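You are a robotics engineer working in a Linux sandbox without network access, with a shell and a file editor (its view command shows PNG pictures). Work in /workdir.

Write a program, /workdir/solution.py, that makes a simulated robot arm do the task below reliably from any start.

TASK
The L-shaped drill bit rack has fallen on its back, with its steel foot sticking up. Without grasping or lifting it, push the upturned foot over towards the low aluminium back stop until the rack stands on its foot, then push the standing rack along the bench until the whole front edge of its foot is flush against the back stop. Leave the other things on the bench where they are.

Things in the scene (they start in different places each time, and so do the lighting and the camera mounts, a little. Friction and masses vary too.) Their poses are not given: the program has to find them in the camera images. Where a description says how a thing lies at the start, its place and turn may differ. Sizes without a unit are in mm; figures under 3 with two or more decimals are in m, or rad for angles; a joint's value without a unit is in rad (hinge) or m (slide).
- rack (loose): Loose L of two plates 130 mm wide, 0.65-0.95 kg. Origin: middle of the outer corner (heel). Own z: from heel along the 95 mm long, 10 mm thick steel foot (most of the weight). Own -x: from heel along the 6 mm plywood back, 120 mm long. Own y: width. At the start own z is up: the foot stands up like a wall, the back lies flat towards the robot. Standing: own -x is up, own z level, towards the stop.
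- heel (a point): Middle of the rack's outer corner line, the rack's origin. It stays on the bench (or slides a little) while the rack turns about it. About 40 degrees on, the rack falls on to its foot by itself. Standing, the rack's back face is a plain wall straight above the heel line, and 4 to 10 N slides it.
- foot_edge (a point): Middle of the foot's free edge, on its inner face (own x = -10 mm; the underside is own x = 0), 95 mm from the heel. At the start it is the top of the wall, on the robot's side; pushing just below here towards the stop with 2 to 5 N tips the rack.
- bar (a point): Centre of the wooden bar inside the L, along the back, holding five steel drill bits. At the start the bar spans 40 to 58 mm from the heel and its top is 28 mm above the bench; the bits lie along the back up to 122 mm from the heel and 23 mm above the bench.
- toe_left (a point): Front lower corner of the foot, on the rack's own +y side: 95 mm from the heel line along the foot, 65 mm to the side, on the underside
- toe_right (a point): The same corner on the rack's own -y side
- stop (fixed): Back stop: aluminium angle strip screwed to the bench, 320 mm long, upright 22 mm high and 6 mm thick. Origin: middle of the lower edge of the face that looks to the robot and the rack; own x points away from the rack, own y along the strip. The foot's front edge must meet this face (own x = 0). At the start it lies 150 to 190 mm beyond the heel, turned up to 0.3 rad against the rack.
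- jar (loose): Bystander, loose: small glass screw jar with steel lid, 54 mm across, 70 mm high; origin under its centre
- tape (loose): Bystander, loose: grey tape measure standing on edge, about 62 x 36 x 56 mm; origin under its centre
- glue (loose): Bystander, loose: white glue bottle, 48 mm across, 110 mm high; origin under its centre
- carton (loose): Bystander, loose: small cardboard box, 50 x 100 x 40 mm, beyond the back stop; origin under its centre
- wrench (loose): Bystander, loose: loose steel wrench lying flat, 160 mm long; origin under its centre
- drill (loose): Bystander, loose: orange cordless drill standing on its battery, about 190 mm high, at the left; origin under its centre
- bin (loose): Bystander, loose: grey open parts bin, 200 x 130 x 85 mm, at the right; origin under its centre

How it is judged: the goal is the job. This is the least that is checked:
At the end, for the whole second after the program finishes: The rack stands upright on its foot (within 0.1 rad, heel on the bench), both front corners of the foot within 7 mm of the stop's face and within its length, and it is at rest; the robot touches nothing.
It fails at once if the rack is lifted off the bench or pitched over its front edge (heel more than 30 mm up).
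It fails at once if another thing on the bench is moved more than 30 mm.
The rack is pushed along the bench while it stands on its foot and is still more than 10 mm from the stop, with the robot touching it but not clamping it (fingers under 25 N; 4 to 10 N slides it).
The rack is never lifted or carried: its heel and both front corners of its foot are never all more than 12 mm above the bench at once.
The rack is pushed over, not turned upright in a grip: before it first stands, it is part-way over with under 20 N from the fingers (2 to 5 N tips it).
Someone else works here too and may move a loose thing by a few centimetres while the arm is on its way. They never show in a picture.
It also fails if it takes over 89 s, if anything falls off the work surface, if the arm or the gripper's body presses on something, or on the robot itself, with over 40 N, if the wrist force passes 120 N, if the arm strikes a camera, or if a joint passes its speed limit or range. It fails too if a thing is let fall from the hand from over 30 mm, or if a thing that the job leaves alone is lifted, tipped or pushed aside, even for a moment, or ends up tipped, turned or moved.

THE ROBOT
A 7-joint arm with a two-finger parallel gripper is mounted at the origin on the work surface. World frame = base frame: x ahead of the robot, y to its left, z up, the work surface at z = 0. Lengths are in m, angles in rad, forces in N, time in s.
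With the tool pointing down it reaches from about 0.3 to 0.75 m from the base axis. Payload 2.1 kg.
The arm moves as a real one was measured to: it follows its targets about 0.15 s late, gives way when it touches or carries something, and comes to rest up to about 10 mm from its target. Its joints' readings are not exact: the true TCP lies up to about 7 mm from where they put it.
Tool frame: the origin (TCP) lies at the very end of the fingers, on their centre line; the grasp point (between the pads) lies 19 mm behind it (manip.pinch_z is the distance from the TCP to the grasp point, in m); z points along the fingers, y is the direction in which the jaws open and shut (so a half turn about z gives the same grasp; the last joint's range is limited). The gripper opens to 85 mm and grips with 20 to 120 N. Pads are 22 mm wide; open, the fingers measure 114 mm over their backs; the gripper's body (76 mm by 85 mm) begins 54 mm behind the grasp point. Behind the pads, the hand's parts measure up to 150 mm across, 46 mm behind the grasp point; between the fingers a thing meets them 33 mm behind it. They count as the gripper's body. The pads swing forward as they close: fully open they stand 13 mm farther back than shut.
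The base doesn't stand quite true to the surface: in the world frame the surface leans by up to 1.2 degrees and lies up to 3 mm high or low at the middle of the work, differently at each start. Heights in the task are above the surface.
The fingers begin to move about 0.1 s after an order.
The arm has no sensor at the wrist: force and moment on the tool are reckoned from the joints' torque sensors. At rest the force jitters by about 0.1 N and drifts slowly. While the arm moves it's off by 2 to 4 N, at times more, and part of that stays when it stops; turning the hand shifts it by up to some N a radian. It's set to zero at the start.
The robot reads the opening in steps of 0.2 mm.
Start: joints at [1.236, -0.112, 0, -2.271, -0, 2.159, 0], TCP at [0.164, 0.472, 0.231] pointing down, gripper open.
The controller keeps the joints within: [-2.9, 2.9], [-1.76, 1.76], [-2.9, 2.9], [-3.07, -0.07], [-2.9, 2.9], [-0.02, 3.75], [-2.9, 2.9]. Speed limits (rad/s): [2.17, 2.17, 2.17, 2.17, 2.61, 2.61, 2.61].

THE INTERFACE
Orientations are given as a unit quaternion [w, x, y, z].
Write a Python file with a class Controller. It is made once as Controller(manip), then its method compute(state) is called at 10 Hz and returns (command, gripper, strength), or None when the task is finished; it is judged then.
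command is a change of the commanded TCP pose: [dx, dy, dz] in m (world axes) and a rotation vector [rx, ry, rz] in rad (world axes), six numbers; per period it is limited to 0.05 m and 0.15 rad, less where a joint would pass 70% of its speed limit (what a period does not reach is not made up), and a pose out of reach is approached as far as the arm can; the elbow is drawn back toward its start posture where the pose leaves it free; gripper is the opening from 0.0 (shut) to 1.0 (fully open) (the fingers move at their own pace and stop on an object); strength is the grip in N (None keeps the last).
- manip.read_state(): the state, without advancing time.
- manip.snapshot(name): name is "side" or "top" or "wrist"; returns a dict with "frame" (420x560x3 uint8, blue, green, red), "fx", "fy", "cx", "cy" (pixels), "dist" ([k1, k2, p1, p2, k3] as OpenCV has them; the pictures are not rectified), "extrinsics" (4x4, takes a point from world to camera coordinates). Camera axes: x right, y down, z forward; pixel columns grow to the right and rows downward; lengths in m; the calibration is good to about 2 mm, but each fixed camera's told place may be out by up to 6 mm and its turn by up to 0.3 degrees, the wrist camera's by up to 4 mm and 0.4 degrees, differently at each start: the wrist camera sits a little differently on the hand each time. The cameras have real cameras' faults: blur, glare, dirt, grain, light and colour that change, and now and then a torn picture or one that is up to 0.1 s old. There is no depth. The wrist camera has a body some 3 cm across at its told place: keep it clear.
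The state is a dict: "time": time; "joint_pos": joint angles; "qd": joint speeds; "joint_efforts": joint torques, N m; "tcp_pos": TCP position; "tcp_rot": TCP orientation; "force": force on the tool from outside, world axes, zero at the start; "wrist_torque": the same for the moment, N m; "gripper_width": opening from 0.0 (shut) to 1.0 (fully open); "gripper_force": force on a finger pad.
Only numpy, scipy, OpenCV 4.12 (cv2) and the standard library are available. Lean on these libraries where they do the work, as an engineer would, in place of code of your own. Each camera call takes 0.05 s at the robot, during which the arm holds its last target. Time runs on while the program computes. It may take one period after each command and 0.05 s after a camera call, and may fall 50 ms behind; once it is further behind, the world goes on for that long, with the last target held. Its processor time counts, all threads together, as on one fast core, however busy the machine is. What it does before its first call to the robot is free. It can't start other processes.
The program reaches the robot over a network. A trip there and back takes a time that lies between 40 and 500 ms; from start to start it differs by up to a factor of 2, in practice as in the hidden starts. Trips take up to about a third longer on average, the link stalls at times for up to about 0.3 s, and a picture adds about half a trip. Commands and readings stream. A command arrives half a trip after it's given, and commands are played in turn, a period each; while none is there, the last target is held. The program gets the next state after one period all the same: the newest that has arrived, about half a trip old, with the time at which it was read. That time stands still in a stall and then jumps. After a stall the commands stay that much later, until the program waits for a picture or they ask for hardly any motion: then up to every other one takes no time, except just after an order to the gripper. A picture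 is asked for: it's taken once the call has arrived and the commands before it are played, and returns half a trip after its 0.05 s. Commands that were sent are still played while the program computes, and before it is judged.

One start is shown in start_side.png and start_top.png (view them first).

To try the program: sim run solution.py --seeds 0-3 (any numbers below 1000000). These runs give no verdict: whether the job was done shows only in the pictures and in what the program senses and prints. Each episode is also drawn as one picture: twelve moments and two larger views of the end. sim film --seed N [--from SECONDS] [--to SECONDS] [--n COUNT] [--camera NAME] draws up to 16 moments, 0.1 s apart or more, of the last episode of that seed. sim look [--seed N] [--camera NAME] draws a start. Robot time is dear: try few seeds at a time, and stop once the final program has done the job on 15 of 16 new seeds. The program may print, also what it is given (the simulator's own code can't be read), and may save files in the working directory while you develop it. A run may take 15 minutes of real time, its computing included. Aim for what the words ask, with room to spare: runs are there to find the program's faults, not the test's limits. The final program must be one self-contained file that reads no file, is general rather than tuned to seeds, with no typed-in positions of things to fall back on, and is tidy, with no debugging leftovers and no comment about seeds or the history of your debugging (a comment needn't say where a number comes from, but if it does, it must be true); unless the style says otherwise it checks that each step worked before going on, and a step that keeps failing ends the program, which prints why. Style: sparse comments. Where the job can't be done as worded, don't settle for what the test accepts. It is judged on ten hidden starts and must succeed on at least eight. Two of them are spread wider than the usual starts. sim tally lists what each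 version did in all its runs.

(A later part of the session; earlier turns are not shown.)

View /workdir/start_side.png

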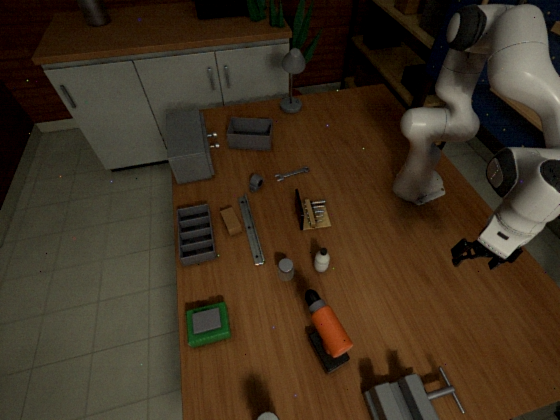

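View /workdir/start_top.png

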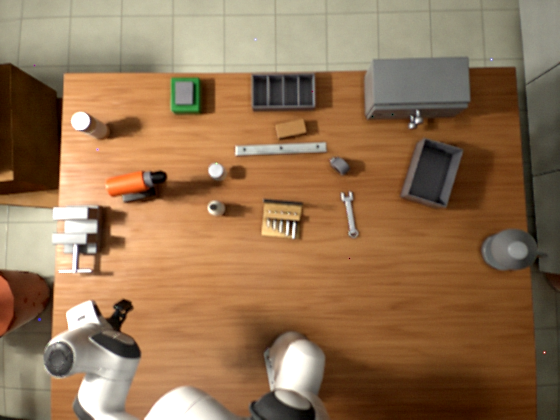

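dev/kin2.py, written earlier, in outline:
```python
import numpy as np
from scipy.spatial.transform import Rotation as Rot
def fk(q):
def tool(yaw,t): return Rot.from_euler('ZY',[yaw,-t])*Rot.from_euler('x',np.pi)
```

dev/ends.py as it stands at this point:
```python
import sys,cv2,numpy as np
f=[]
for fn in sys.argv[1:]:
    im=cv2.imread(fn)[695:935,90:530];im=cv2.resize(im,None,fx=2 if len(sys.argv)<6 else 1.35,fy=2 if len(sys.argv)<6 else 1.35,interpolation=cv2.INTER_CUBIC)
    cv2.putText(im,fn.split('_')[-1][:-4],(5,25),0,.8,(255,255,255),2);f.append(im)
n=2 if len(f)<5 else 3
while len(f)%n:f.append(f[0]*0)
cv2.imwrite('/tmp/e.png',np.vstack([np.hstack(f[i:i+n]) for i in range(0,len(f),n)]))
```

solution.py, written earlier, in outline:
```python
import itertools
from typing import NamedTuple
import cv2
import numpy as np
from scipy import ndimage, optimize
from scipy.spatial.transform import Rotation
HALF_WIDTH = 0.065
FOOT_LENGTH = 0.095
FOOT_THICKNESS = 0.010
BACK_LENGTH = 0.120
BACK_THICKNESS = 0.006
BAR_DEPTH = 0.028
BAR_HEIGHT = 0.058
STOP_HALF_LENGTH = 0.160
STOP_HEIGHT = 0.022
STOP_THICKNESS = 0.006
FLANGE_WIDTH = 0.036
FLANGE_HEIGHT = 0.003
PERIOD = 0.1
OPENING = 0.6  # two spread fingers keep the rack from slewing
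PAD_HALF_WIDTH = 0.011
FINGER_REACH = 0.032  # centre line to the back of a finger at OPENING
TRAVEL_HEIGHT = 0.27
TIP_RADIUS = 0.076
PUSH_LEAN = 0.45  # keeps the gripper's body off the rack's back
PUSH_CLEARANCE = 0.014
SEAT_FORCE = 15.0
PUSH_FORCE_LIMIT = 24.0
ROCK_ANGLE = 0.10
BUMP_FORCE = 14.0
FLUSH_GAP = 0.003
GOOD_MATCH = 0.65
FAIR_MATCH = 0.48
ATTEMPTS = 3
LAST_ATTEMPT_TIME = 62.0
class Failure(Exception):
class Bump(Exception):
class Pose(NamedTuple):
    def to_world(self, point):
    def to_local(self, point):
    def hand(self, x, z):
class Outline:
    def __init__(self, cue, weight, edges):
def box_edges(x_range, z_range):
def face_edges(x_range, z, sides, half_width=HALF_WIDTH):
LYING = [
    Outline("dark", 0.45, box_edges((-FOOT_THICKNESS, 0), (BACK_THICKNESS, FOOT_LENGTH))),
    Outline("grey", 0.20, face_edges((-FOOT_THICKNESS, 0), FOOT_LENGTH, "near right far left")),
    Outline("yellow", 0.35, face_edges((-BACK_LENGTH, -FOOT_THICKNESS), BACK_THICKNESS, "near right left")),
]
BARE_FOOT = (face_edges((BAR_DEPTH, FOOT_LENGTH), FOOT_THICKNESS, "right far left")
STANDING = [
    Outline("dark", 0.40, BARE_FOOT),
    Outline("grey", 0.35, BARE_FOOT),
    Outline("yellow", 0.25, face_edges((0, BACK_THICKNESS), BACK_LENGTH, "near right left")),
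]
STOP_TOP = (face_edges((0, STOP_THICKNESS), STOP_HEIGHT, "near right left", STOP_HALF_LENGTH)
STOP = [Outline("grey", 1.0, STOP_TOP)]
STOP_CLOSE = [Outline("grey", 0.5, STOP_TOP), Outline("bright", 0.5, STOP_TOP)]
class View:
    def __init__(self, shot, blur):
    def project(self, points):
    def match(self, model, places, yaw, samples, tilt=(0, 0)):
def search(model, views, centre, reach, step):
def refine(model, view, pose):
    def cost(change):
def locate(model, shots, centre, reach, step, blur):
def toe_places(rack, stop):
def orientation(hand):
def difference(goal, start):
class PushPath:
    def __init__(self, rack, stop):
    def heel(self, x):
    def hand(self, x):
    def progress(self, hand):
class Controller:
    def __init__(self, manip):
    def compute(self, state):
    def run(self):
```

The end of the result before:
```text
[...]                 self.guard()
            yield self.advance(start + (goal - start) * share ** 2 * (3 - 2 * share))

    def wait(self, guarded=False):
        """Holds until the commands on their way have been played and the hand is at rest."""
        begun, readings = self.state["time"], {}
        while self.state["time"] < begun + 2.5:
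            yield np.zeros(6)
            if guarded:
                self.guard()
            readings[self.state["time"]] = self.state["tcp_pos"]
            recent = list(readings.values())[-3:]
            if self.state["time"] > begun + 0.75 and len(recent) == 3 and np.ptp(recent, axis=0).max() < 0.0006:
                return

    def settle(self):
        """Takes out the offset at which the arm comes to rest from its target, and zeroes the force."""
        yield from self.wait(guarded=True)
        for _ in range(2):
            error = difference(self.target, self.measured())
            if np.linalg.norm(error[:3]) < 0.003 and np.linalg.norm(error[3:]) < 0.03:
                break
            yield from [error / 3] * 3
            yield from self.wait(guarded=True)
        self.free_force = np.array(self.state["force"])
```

```bash
cd /workdir; cat > dev/kin4.py <<'E'
import sys;sys.path[:0]=['.','dev']
from solution import *
from kin2 import go,fk,lo,hi
rng=np.random.default_rng(1);W=[]
for k in range(70):
    x,y=rng.uniform(.38,.58),rng.uniform(-.27,.3);sy=rng.uniform(-.4,.35);yaw=sy+rng.uniform(-.4,.4)
    r=Pose(x,y,0,yaw);s=Pose(*Pose(x,y,0,sy).to_world([rng.uniform(.14,.2),0,0]),sy)
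    q=np.array([0,0,0,-2.2,0,2.2,0.]);h=r.hand(.1,.27);q,_=go(q,h[:3],orientation(h),25)
    v=0;m=9;e=0;q3=0
    for rep in range(2):
        P=PushPath(r,s);r2=P.heel(-.095)
        for h,n in[(r.hand(-.075,.18),14),(r.hand(-.075,.055),14),(P.hand(P.start),24),(P.hand(-.095),50 if rep==0 else 25),(P.hand(-.095),35),(r2.hand(-.075,.06),20),(r2.hand(-.075,.19),11),(r2.hand(.105,.27),12)]:
            q,t=go(q,h[:3],orientation(h),n)
            if h[2]<.26: v=max(v,float(t.split()[0][1:]));m=min(m,(q-lo).min(),(hi-q).min());e=max(e,float(t.split()[3][3:]));q3=max(q3,abs(q[2]))
        r=r2
    W.append((x,y,yaw,sy,v,m,e,q3))
W=np.array(W);np.set_printoptions(precision=2,suppress=True)
for c,sg in((4,-1),(5,1),(7,-1)):print(W[np.argsort(sg*W[:,c])[:4]],'\n')
E
python3 dev/kin4.py
```

```text
[[ 0.54  0.18  0.42  0.29  1.8   0.65  0.    0.73]
 [ 0.56 -0.25 -0.04 -0.    1.6   0.76  0.    0.47]
 [ 0.52 -0.17 -0.5  -0.1   1.5   0.57  0.    0.49]
 [ 0.45  0.04  0.14 -0.25  1.4   0.26  0.    0.23]] 

[[ 0.38  0.11  0.55  0.29  1.3   0.12  0.    0.35]
 [ 0.4  -0.06 -0.25 -0.33  1.4   0.14  0.    0.35]
 [ 0.4   0.01 -0.53 -0.24  1.2   0.14  0.    0.33]
 [ 0.41 -0.06  0.05 -0.08  1.3   0.14  0.    0.35]] 

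[[ 0.54  0.18  0.42  0.29  1.8   0.65  0.    0.73]
 [ 0.57 -0.04  0.1  -0.18  1.1   0.66  0.    0.7 ]
 [ 0.57 -0.07 -0.18  0.17  1.1   0.67  0.    0.54]
 [ 0.48  0.02 -0.12  0.16  1.    0.37  0.    0.53]]
```

```bash
cd /workdir; sim run solution.py --seeds 100-107 | tee /tmp/r1.txt | grep -v "printed:"; python3 dev/ends.py $(grep -o '/workdir/pics/film[^ ]*' /tmp/r1.txt)
```

View /tmp/e.png

```text
seed 100: ran (47.25 s, 2.67 s of it while the program computed)
  peaks (forces smoothed over 0.04 s; joint_speed as a share of its limit): {'wrist_N': 25.93, 'joint_speed': 0.51}
    Gaps from the foot's corners to the stop: 59.8 and 27.4 mm.
    Gaps from the foot's corners to the stop: -0.8 and 0.6 mm.
    Done: the rack stands flush against the stop.
seed 101: ran (44.51 s, 2.57 s of it while the program computed)
  peaks (forces smoothed over 0.04 s; joint_speed as a share of its limit): {'wrist_N': 23.87, 'joint_speed': 0.53}
    Gaps from the foot's corners to the stop: 70.4 and 79.4 mm.
    Gaps from the foot's corners to the stop: -1.1 and -0.2 mm.
    Done: the rack stands flush against the stop.
seed 102: ran (44.34 s, 2.67 s of it while the program computed)
  peaks (forces smoothed over 0.04 s; joint_speed as a share of its limit): {'wrist_N': 27.5, 'joint_speed': 0.51}
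    Gaps from the foot's corners to the stop: 65.8 and 59.2 mm.
    Gaps from the foot's corners to the stop: -1.0 and -0.6 mm.
    Done: the rack stands flush against the stop.
seed 103: ran (46.68 s, 2.81 s of it while the program computed)
  peaks (forces smoothed over 0.04 s; joint_speed as a share of its limit): {'wrist_N': 28.3, 'joint_speed': 0.51}
    Gaps from the foot's corners to the stop: 55.2 and 41.1 mm.
    Gaps from the foot's corners to the stop: -0.7 and 1.7 mm.
    Done: the rack stands flush against the stop.
seed 104: ran (45.11 s, 2.53 s of it while the program computed)
  peaks (forces smoothed over 0.04 s; joint_speed as a share of its limit): {'wrist_N': 22.54, 'joint_speed': 0.46}
    Gaps from the foot's corners to the stop: 50.9 and 55.7 mm.
    Gaps from the foot's corners to the stop: -0.6 and 0.5 mm.
    Done: the rack stands flush against the stop.
seed 105: ran (45.44 s, 2.83 s of it while the program computed)
  peaks (forces smoothed over 0.04 s; joint_speed as a share of its limit): {'wrist_N': 24.67, 'joint_speed': 0.55}
    Gaps from the foot's corners to the stop: 67.5 and 60.0 mm.
    Gaps from the foot's corners to the stop: -1.3 and -0.2 mm.
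    Done: the rack stands flush against the stop.
seed 106: ran (47.83 s, 2.62 s of it while the program computed)
  peaks (forces smoothed over 0.04 s; joint_speed as a share of its limit): {'wrist_N': 23.69, 'joint_speed': 0.52}
    Gaps from the foot's corners to the stop: 38.4 and 60.5 mm.
    Gaps from the foot's corners to the stop: -0.9 and 2.0 mm.
    Done: the rack stands flush against the stop.
seed 107: ran (44.46 s, 2.77 s of it while the program computed)
  peaks (forces smoothed over 0.04 s; joint_speed as a share of its limit): {'wrist_N': 20.8, 'joint_speed': 0.51}
    Gaps from the foot's corners to the stop: 94.2 and 53.4 mm.
    Gaps from the foot's corners to the stop: -0.6 and 1.0 mm.
    Done: the rack stands flush against the stop.
seed 100 drawn, picture: /workdir/pics/film_32_100.png
seed 101 drawn, picture: /workdir/pics/film_32_101.png
seed 102 drawn, picture: /workdir/pics/film_32_102.png
seed 103 drawn, picture: /workdir/pics/film_32_103.png
seed 104 drawn, picture: /workdir/pics/film_32_104.png
seed 105 drawn, picture: /workdir/pics/film_32_105.png
seed 106 drawn, picture: /workdir/pics/film_32_106.png
seed 107 drawn, picture: /workdir/pics/film_32_107.png
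8 run
```

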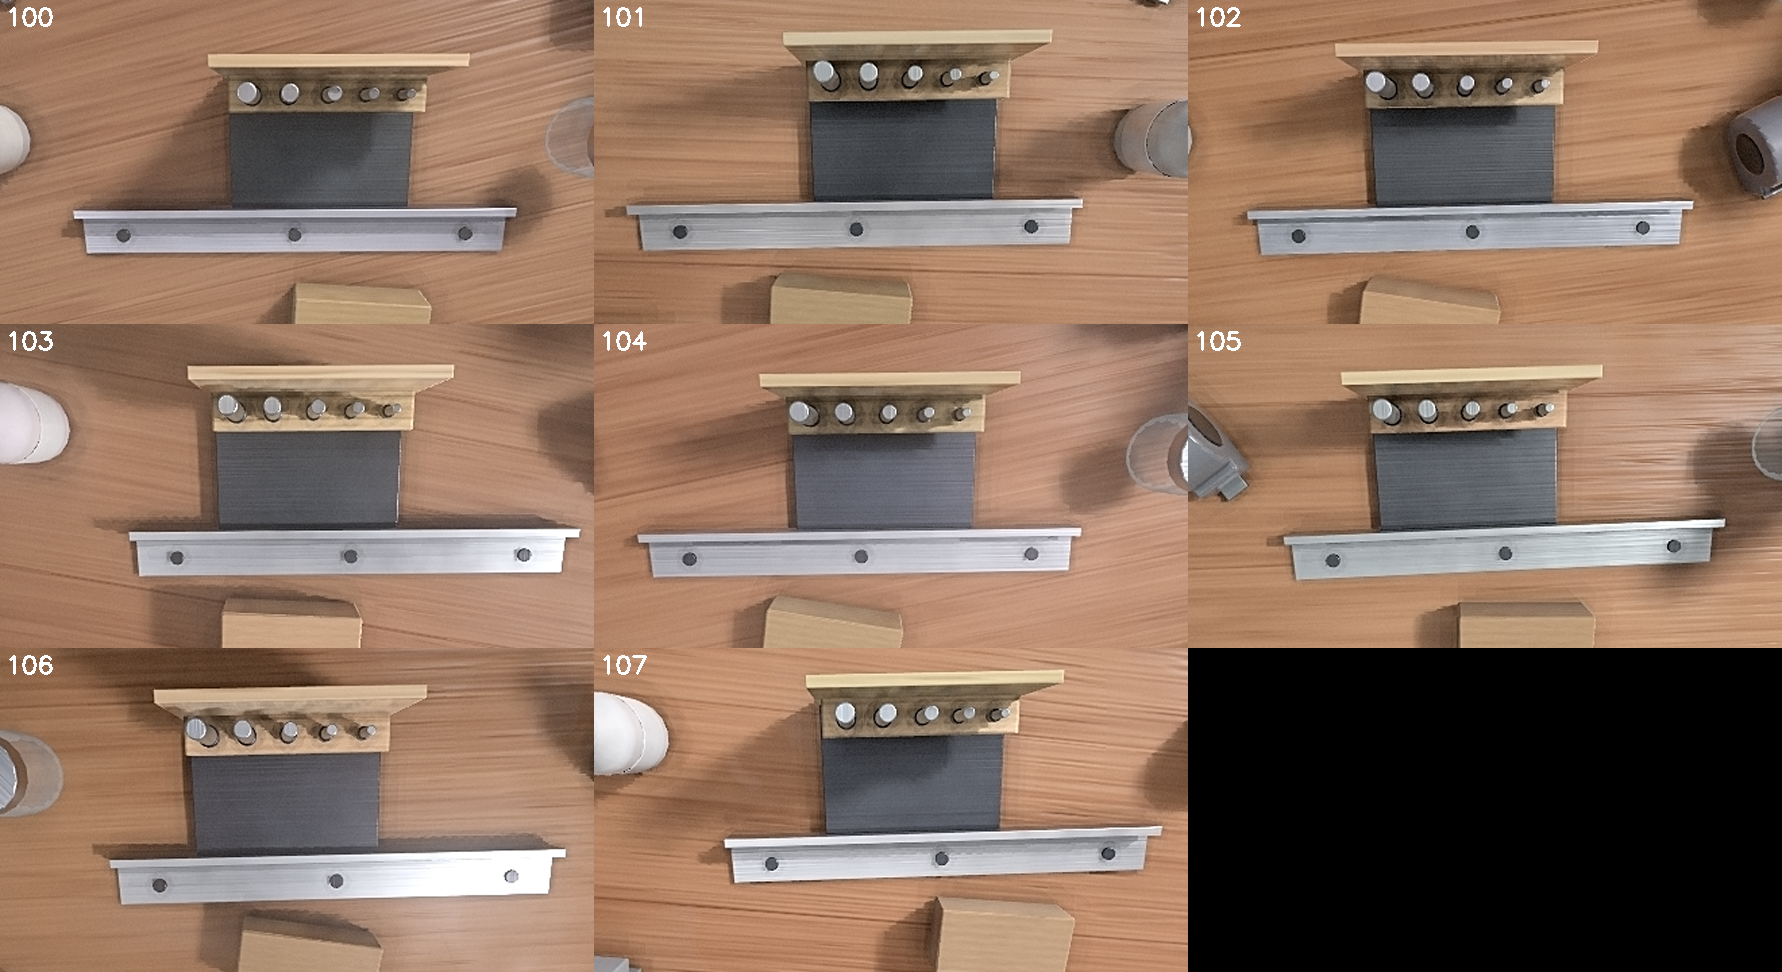

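```bash
cd /workdir; python3 - <<'E'
import cv2,numpy as np
f=[]
for s in (103,106,107,101):
    im=cv2.imread(f'pics/film_32_{s}.png')[715:885,190:430]
    im=np.uint8(255*(im/255.)**.6)
    f.append(cv2.resize(im,None,fx=3.7,fy=3.7,interpolation=cv2.INTER_CUBIC))
cv2.imwrite('/tmp/e.png',np.vstack([np.hstack(f[:2]),np.hstack(f[2:])]))
E
```

View /tmp/e.png

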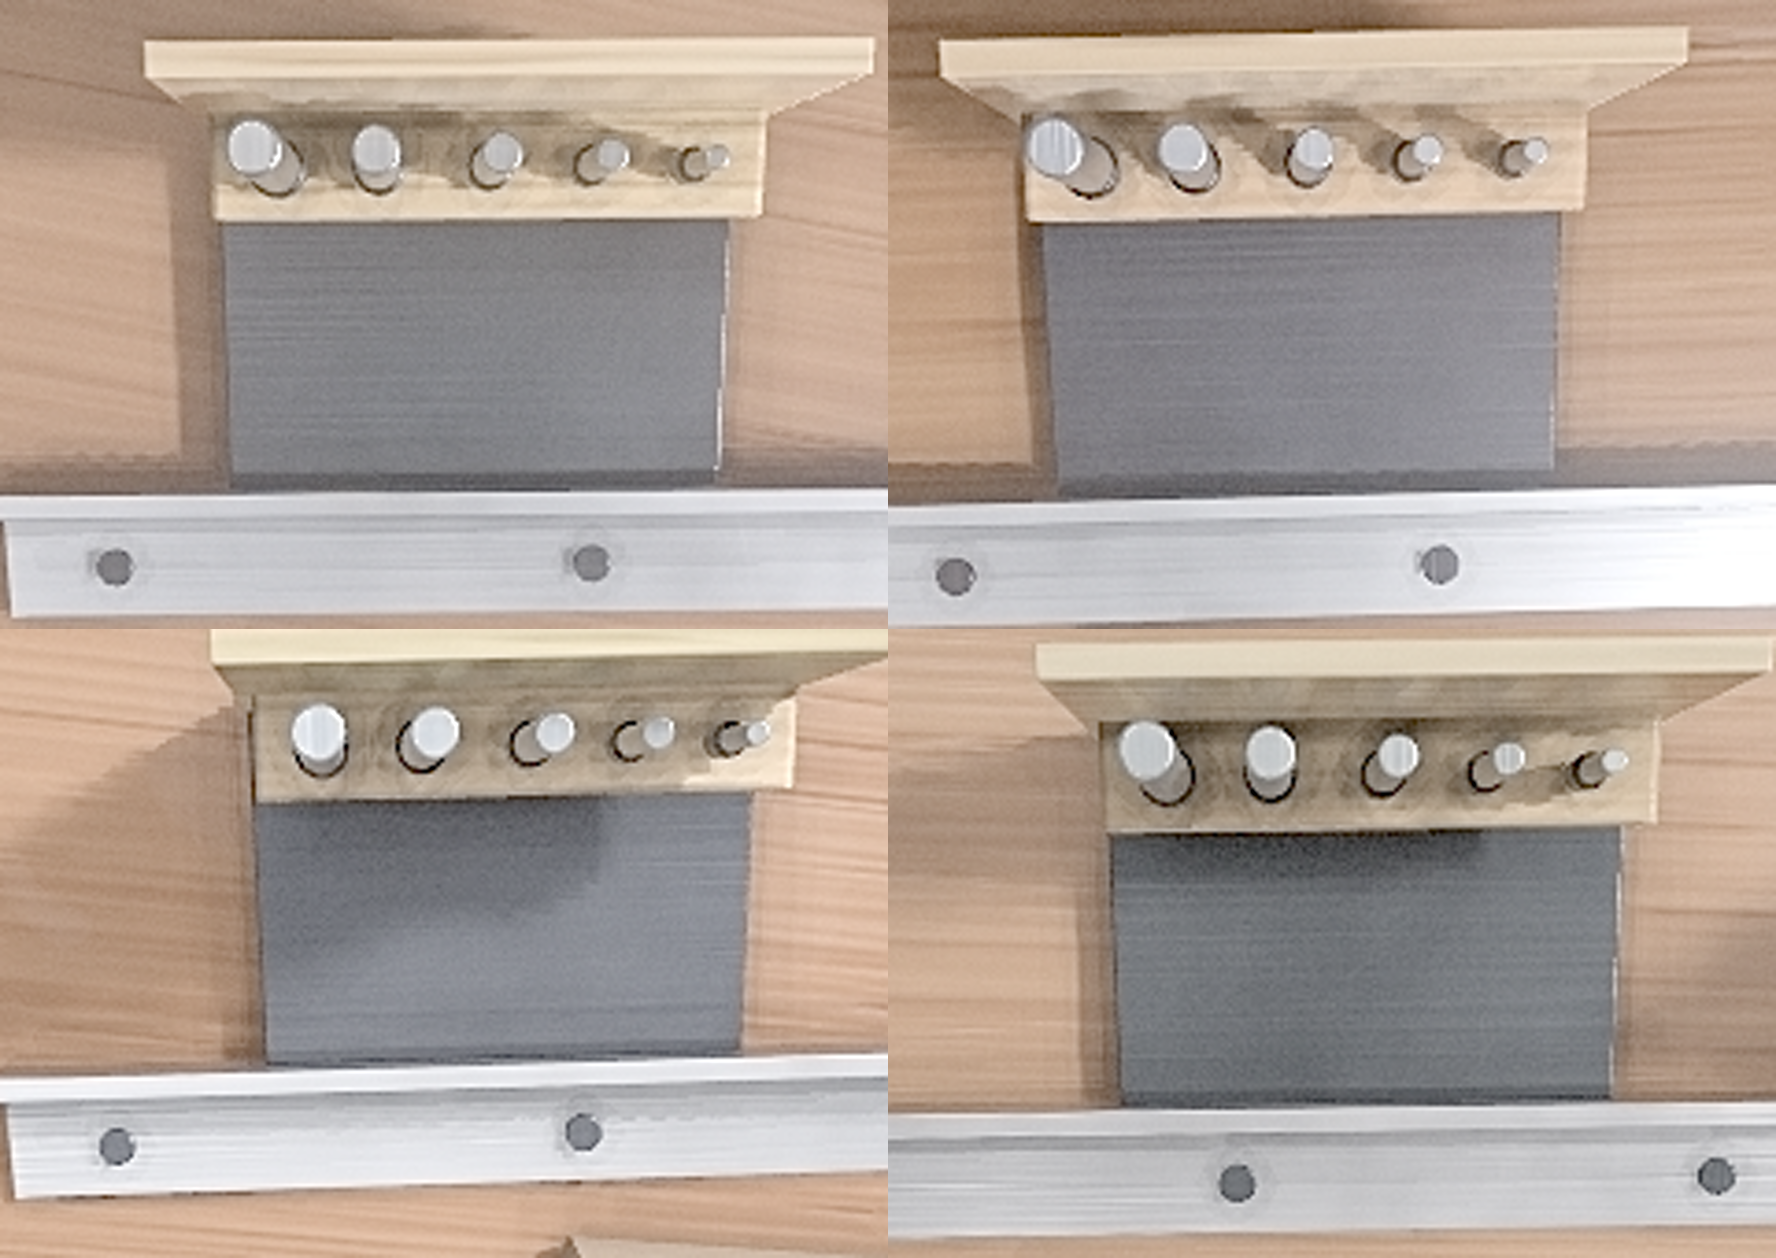

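```bash
cd /workdir; sim run solution.py --seeds 108-115 | tee /tmp/r2.txt | grep -v "printed:\|drawn"; python3 dev/ends.py $(grep -o '/workdir/pics/film[^ ]*' /tmp/r2.txt); sim tally
```

View /tmp/e.png

```text
seed 108: ran (46.25 s, 2.6 s of it while the program computed)
  peaks (forces smoothed over 0.04 s; joint_speed as a share of its limit): {'wrist_N': 22.79, 'joint_speed': 0.53}
    Gaps from the foot's corners to the stop: 88.5 and 56.8 mm.
    Gaps from the foot's corners to the stop: 0.5 and 0.8 mm.
    Done: the rack stands flush against the stop.
seed 109: ran (46.29 s, 2.6 s of it while the program computed)
  peaks (forces smoothed over 0.04 s; joint_speed as a share of its limit): {'wrist_N': 30.36, 'joint_speed': 0.53}
    Gaps from the foot's corners to the stop: 62.7 and 60.4 mm.
    Gaps from the foot's corners to the stop: 0.2 and 1.2 mm.
    Done: the rack stands flush against the stop.
seed 110: ran (45.08 s, 2.73 s of it while the program computed)
  peaks (forces smoothed over 0.04 s; joint_speed as a share of its limit): {'wrist_N': 28.4, 'joint_speed': 0.5}
    Gaps from the foot's corners to the stop: 71.2 and 53.8 mm.
    Gaps from the foot's corners to the stop: -0.4 and -0.2 mm.
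    Done: the rack stands flush against the stop.
seed 111: ran (43.55 s, 2.77 s of it while the program computed)
  peaks (forces smoothed over 0.04 s; joint_speed as a share of its limit): {'wrist_N': 21.13, 'joint_speed': 0.49}
    Gaps from the foot's corners to the stop: 79.9 and 41.2 mm.
    Gaps from the foot's corners to the stop: -0.6 and 0.9 mm.
    Done: the rack stands flush against the stop.
seed 112: ran (43.89 s, 2.55 s of it while the program computed)
  peaks (forces smoothed over 0.04 s; joint_speed as a share of its limit): {'wrist_N': 22.53, 'joint_speed': 0.43}
    Gaps from the foot's corners to the stop: 68.6 and 83.8 mm.
    Gaps from the foot's corners to the stop: -0.9 and 0.2 mm.
    Done: the rack stands flush against the stop.
seed 113: ran (44.93 s, 2.48 s of it while the program computed)
  peaks (forces smoothed over 0.04 s; joint_speed as a share of its limit): {'wrist_N': 27.25, 'joint_speed': 0.5}
    Gaps from the foot's corners to the stop: 69.9 and 93.5 mm.
    Gaps from the foot's corners to the stop: -3.3 and -2.6 mm.
    Done: the rack stands flush against the stop.
seed 114: ran (47.58 s, 2.52 s of it while the program computed)
  peaks (forces smoothed over 0.04 s; joint_speed as a share of its limit): {'wrist_N': 27.41, 'joint_speed': 0.51}
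    Gaps from the foot's corners to the stop: 62.7 and 59.2 mm.
    Gaps from the foot's corners to the stop: -0.9 and 0.5 mm.
    Done: the rack stands flush against the stop.
seed 115: ran (44.84 s, 2.58 s of it while the program computed)
  peaks (forces smoothed over 0.04 s; joint_speed as a share of its limit): {'wrist_N': 29.96, 'joint_speed': 0.53}
    Gaps from the foot's corners to the stop: 87.3 and 91.2 mm.
    Gaps from the foot's corners to the stop: -0.8 and -0.0 mm.
    Done: the rack stands flush against the stop.
8 run
version 1, dev/probe.py: 1 runs, on seeds 0; peak wrist force 2 N, highest fall 0 mm, largest shift of a thing to be left alone 0 mm
version 2, dev/still.py: 12 runs, on seeds 10-21; peak wrist force 0 N, highest fall 0 mm, largest shift of a thing to be left alone 0 mm
version 3, dev/logged.py: 1 runs, on seeds 0; peak wrist force 26 N, highest fall 1 mm, largest shift of a thing to be left alone 0 mm
version 4, dev/logged.py: 4 runs, on seeds 11-12,24,28; peak wrist force 30 N, highest fall 1 mm, largest shift of a thing to be left alone 0 mm
version 5, dev/logged.py: 4 runs, on seeds 11,18,22,31; peak wrist force 30 N, highest fall 0 mm, largest shift of a thing to be left alone 0 mm
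version 6, dev/inj_a.py: 1 runs, on seeds 40; peak wrist force 31 N, highest fall 0 mm, largest shift of a thing to be left alone 0 mm
version 7, dev/inj_b.py: 1 runs, on seeds 41; peak wrist force 28 N, highest fall 0 mm, largest shift of a thing to be left alone 0 mm
version 8, solution.py as it stands: 16 runs, on seeds 100-115; peak wrist force 30 N, highest fall 1 mm, largest shift of a thing to be left alone 0 mm
```

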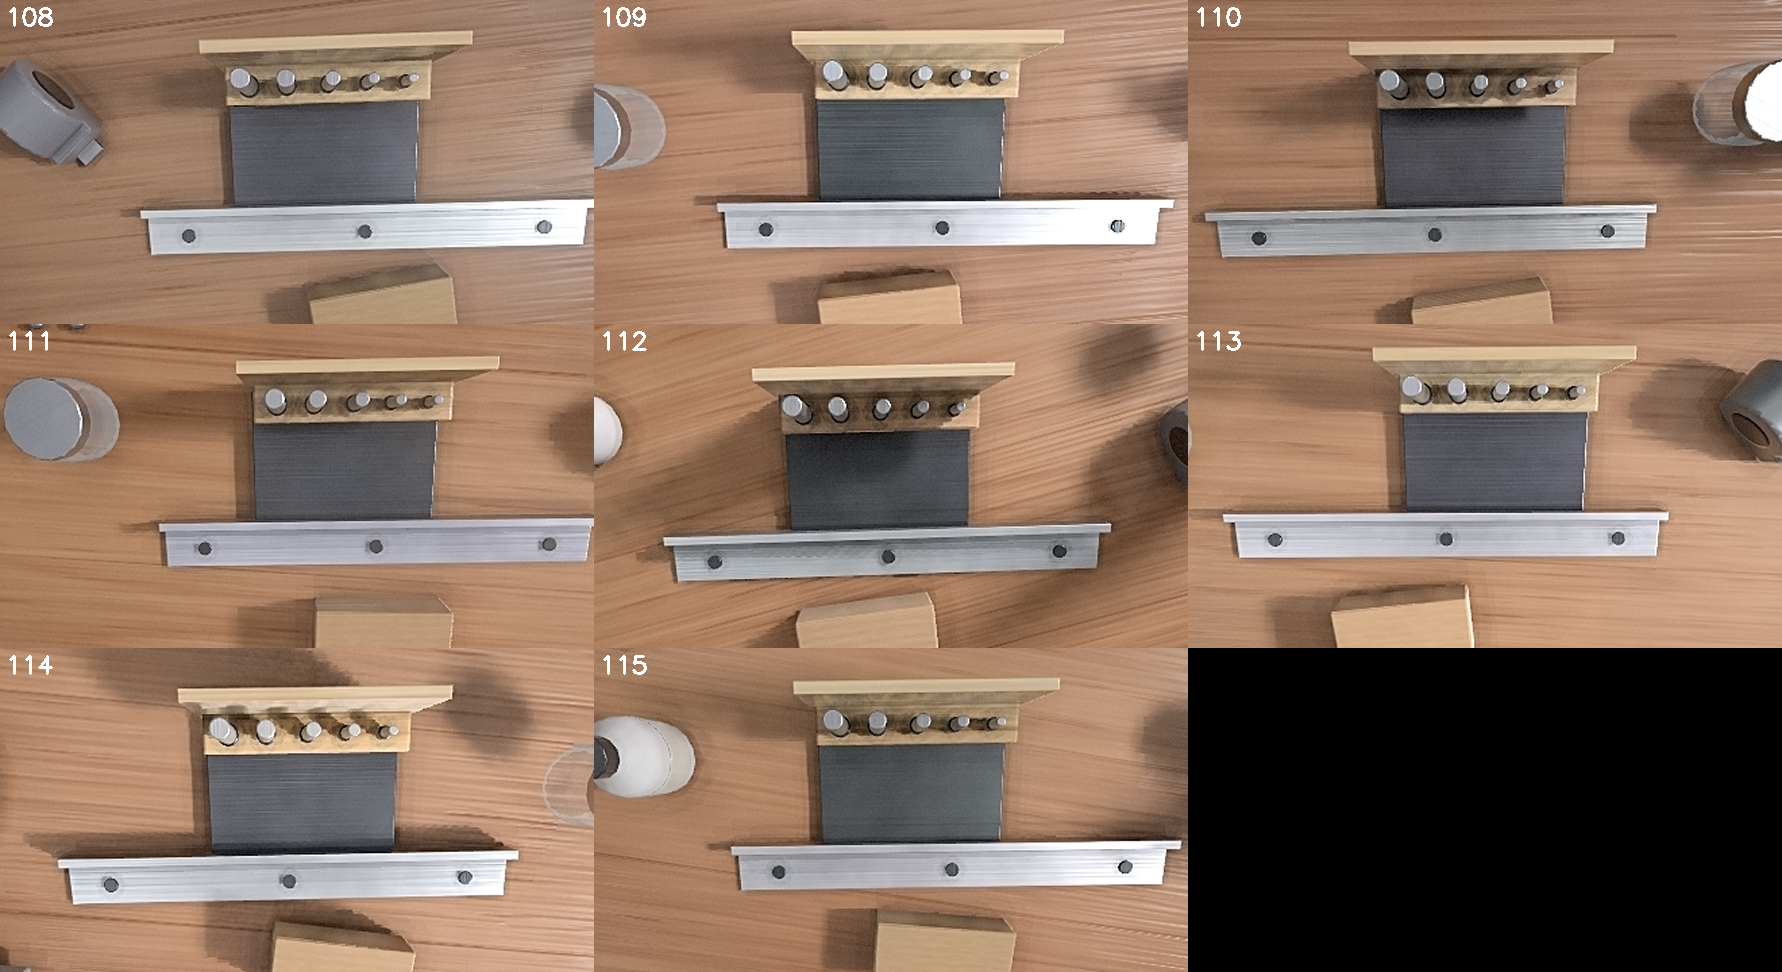

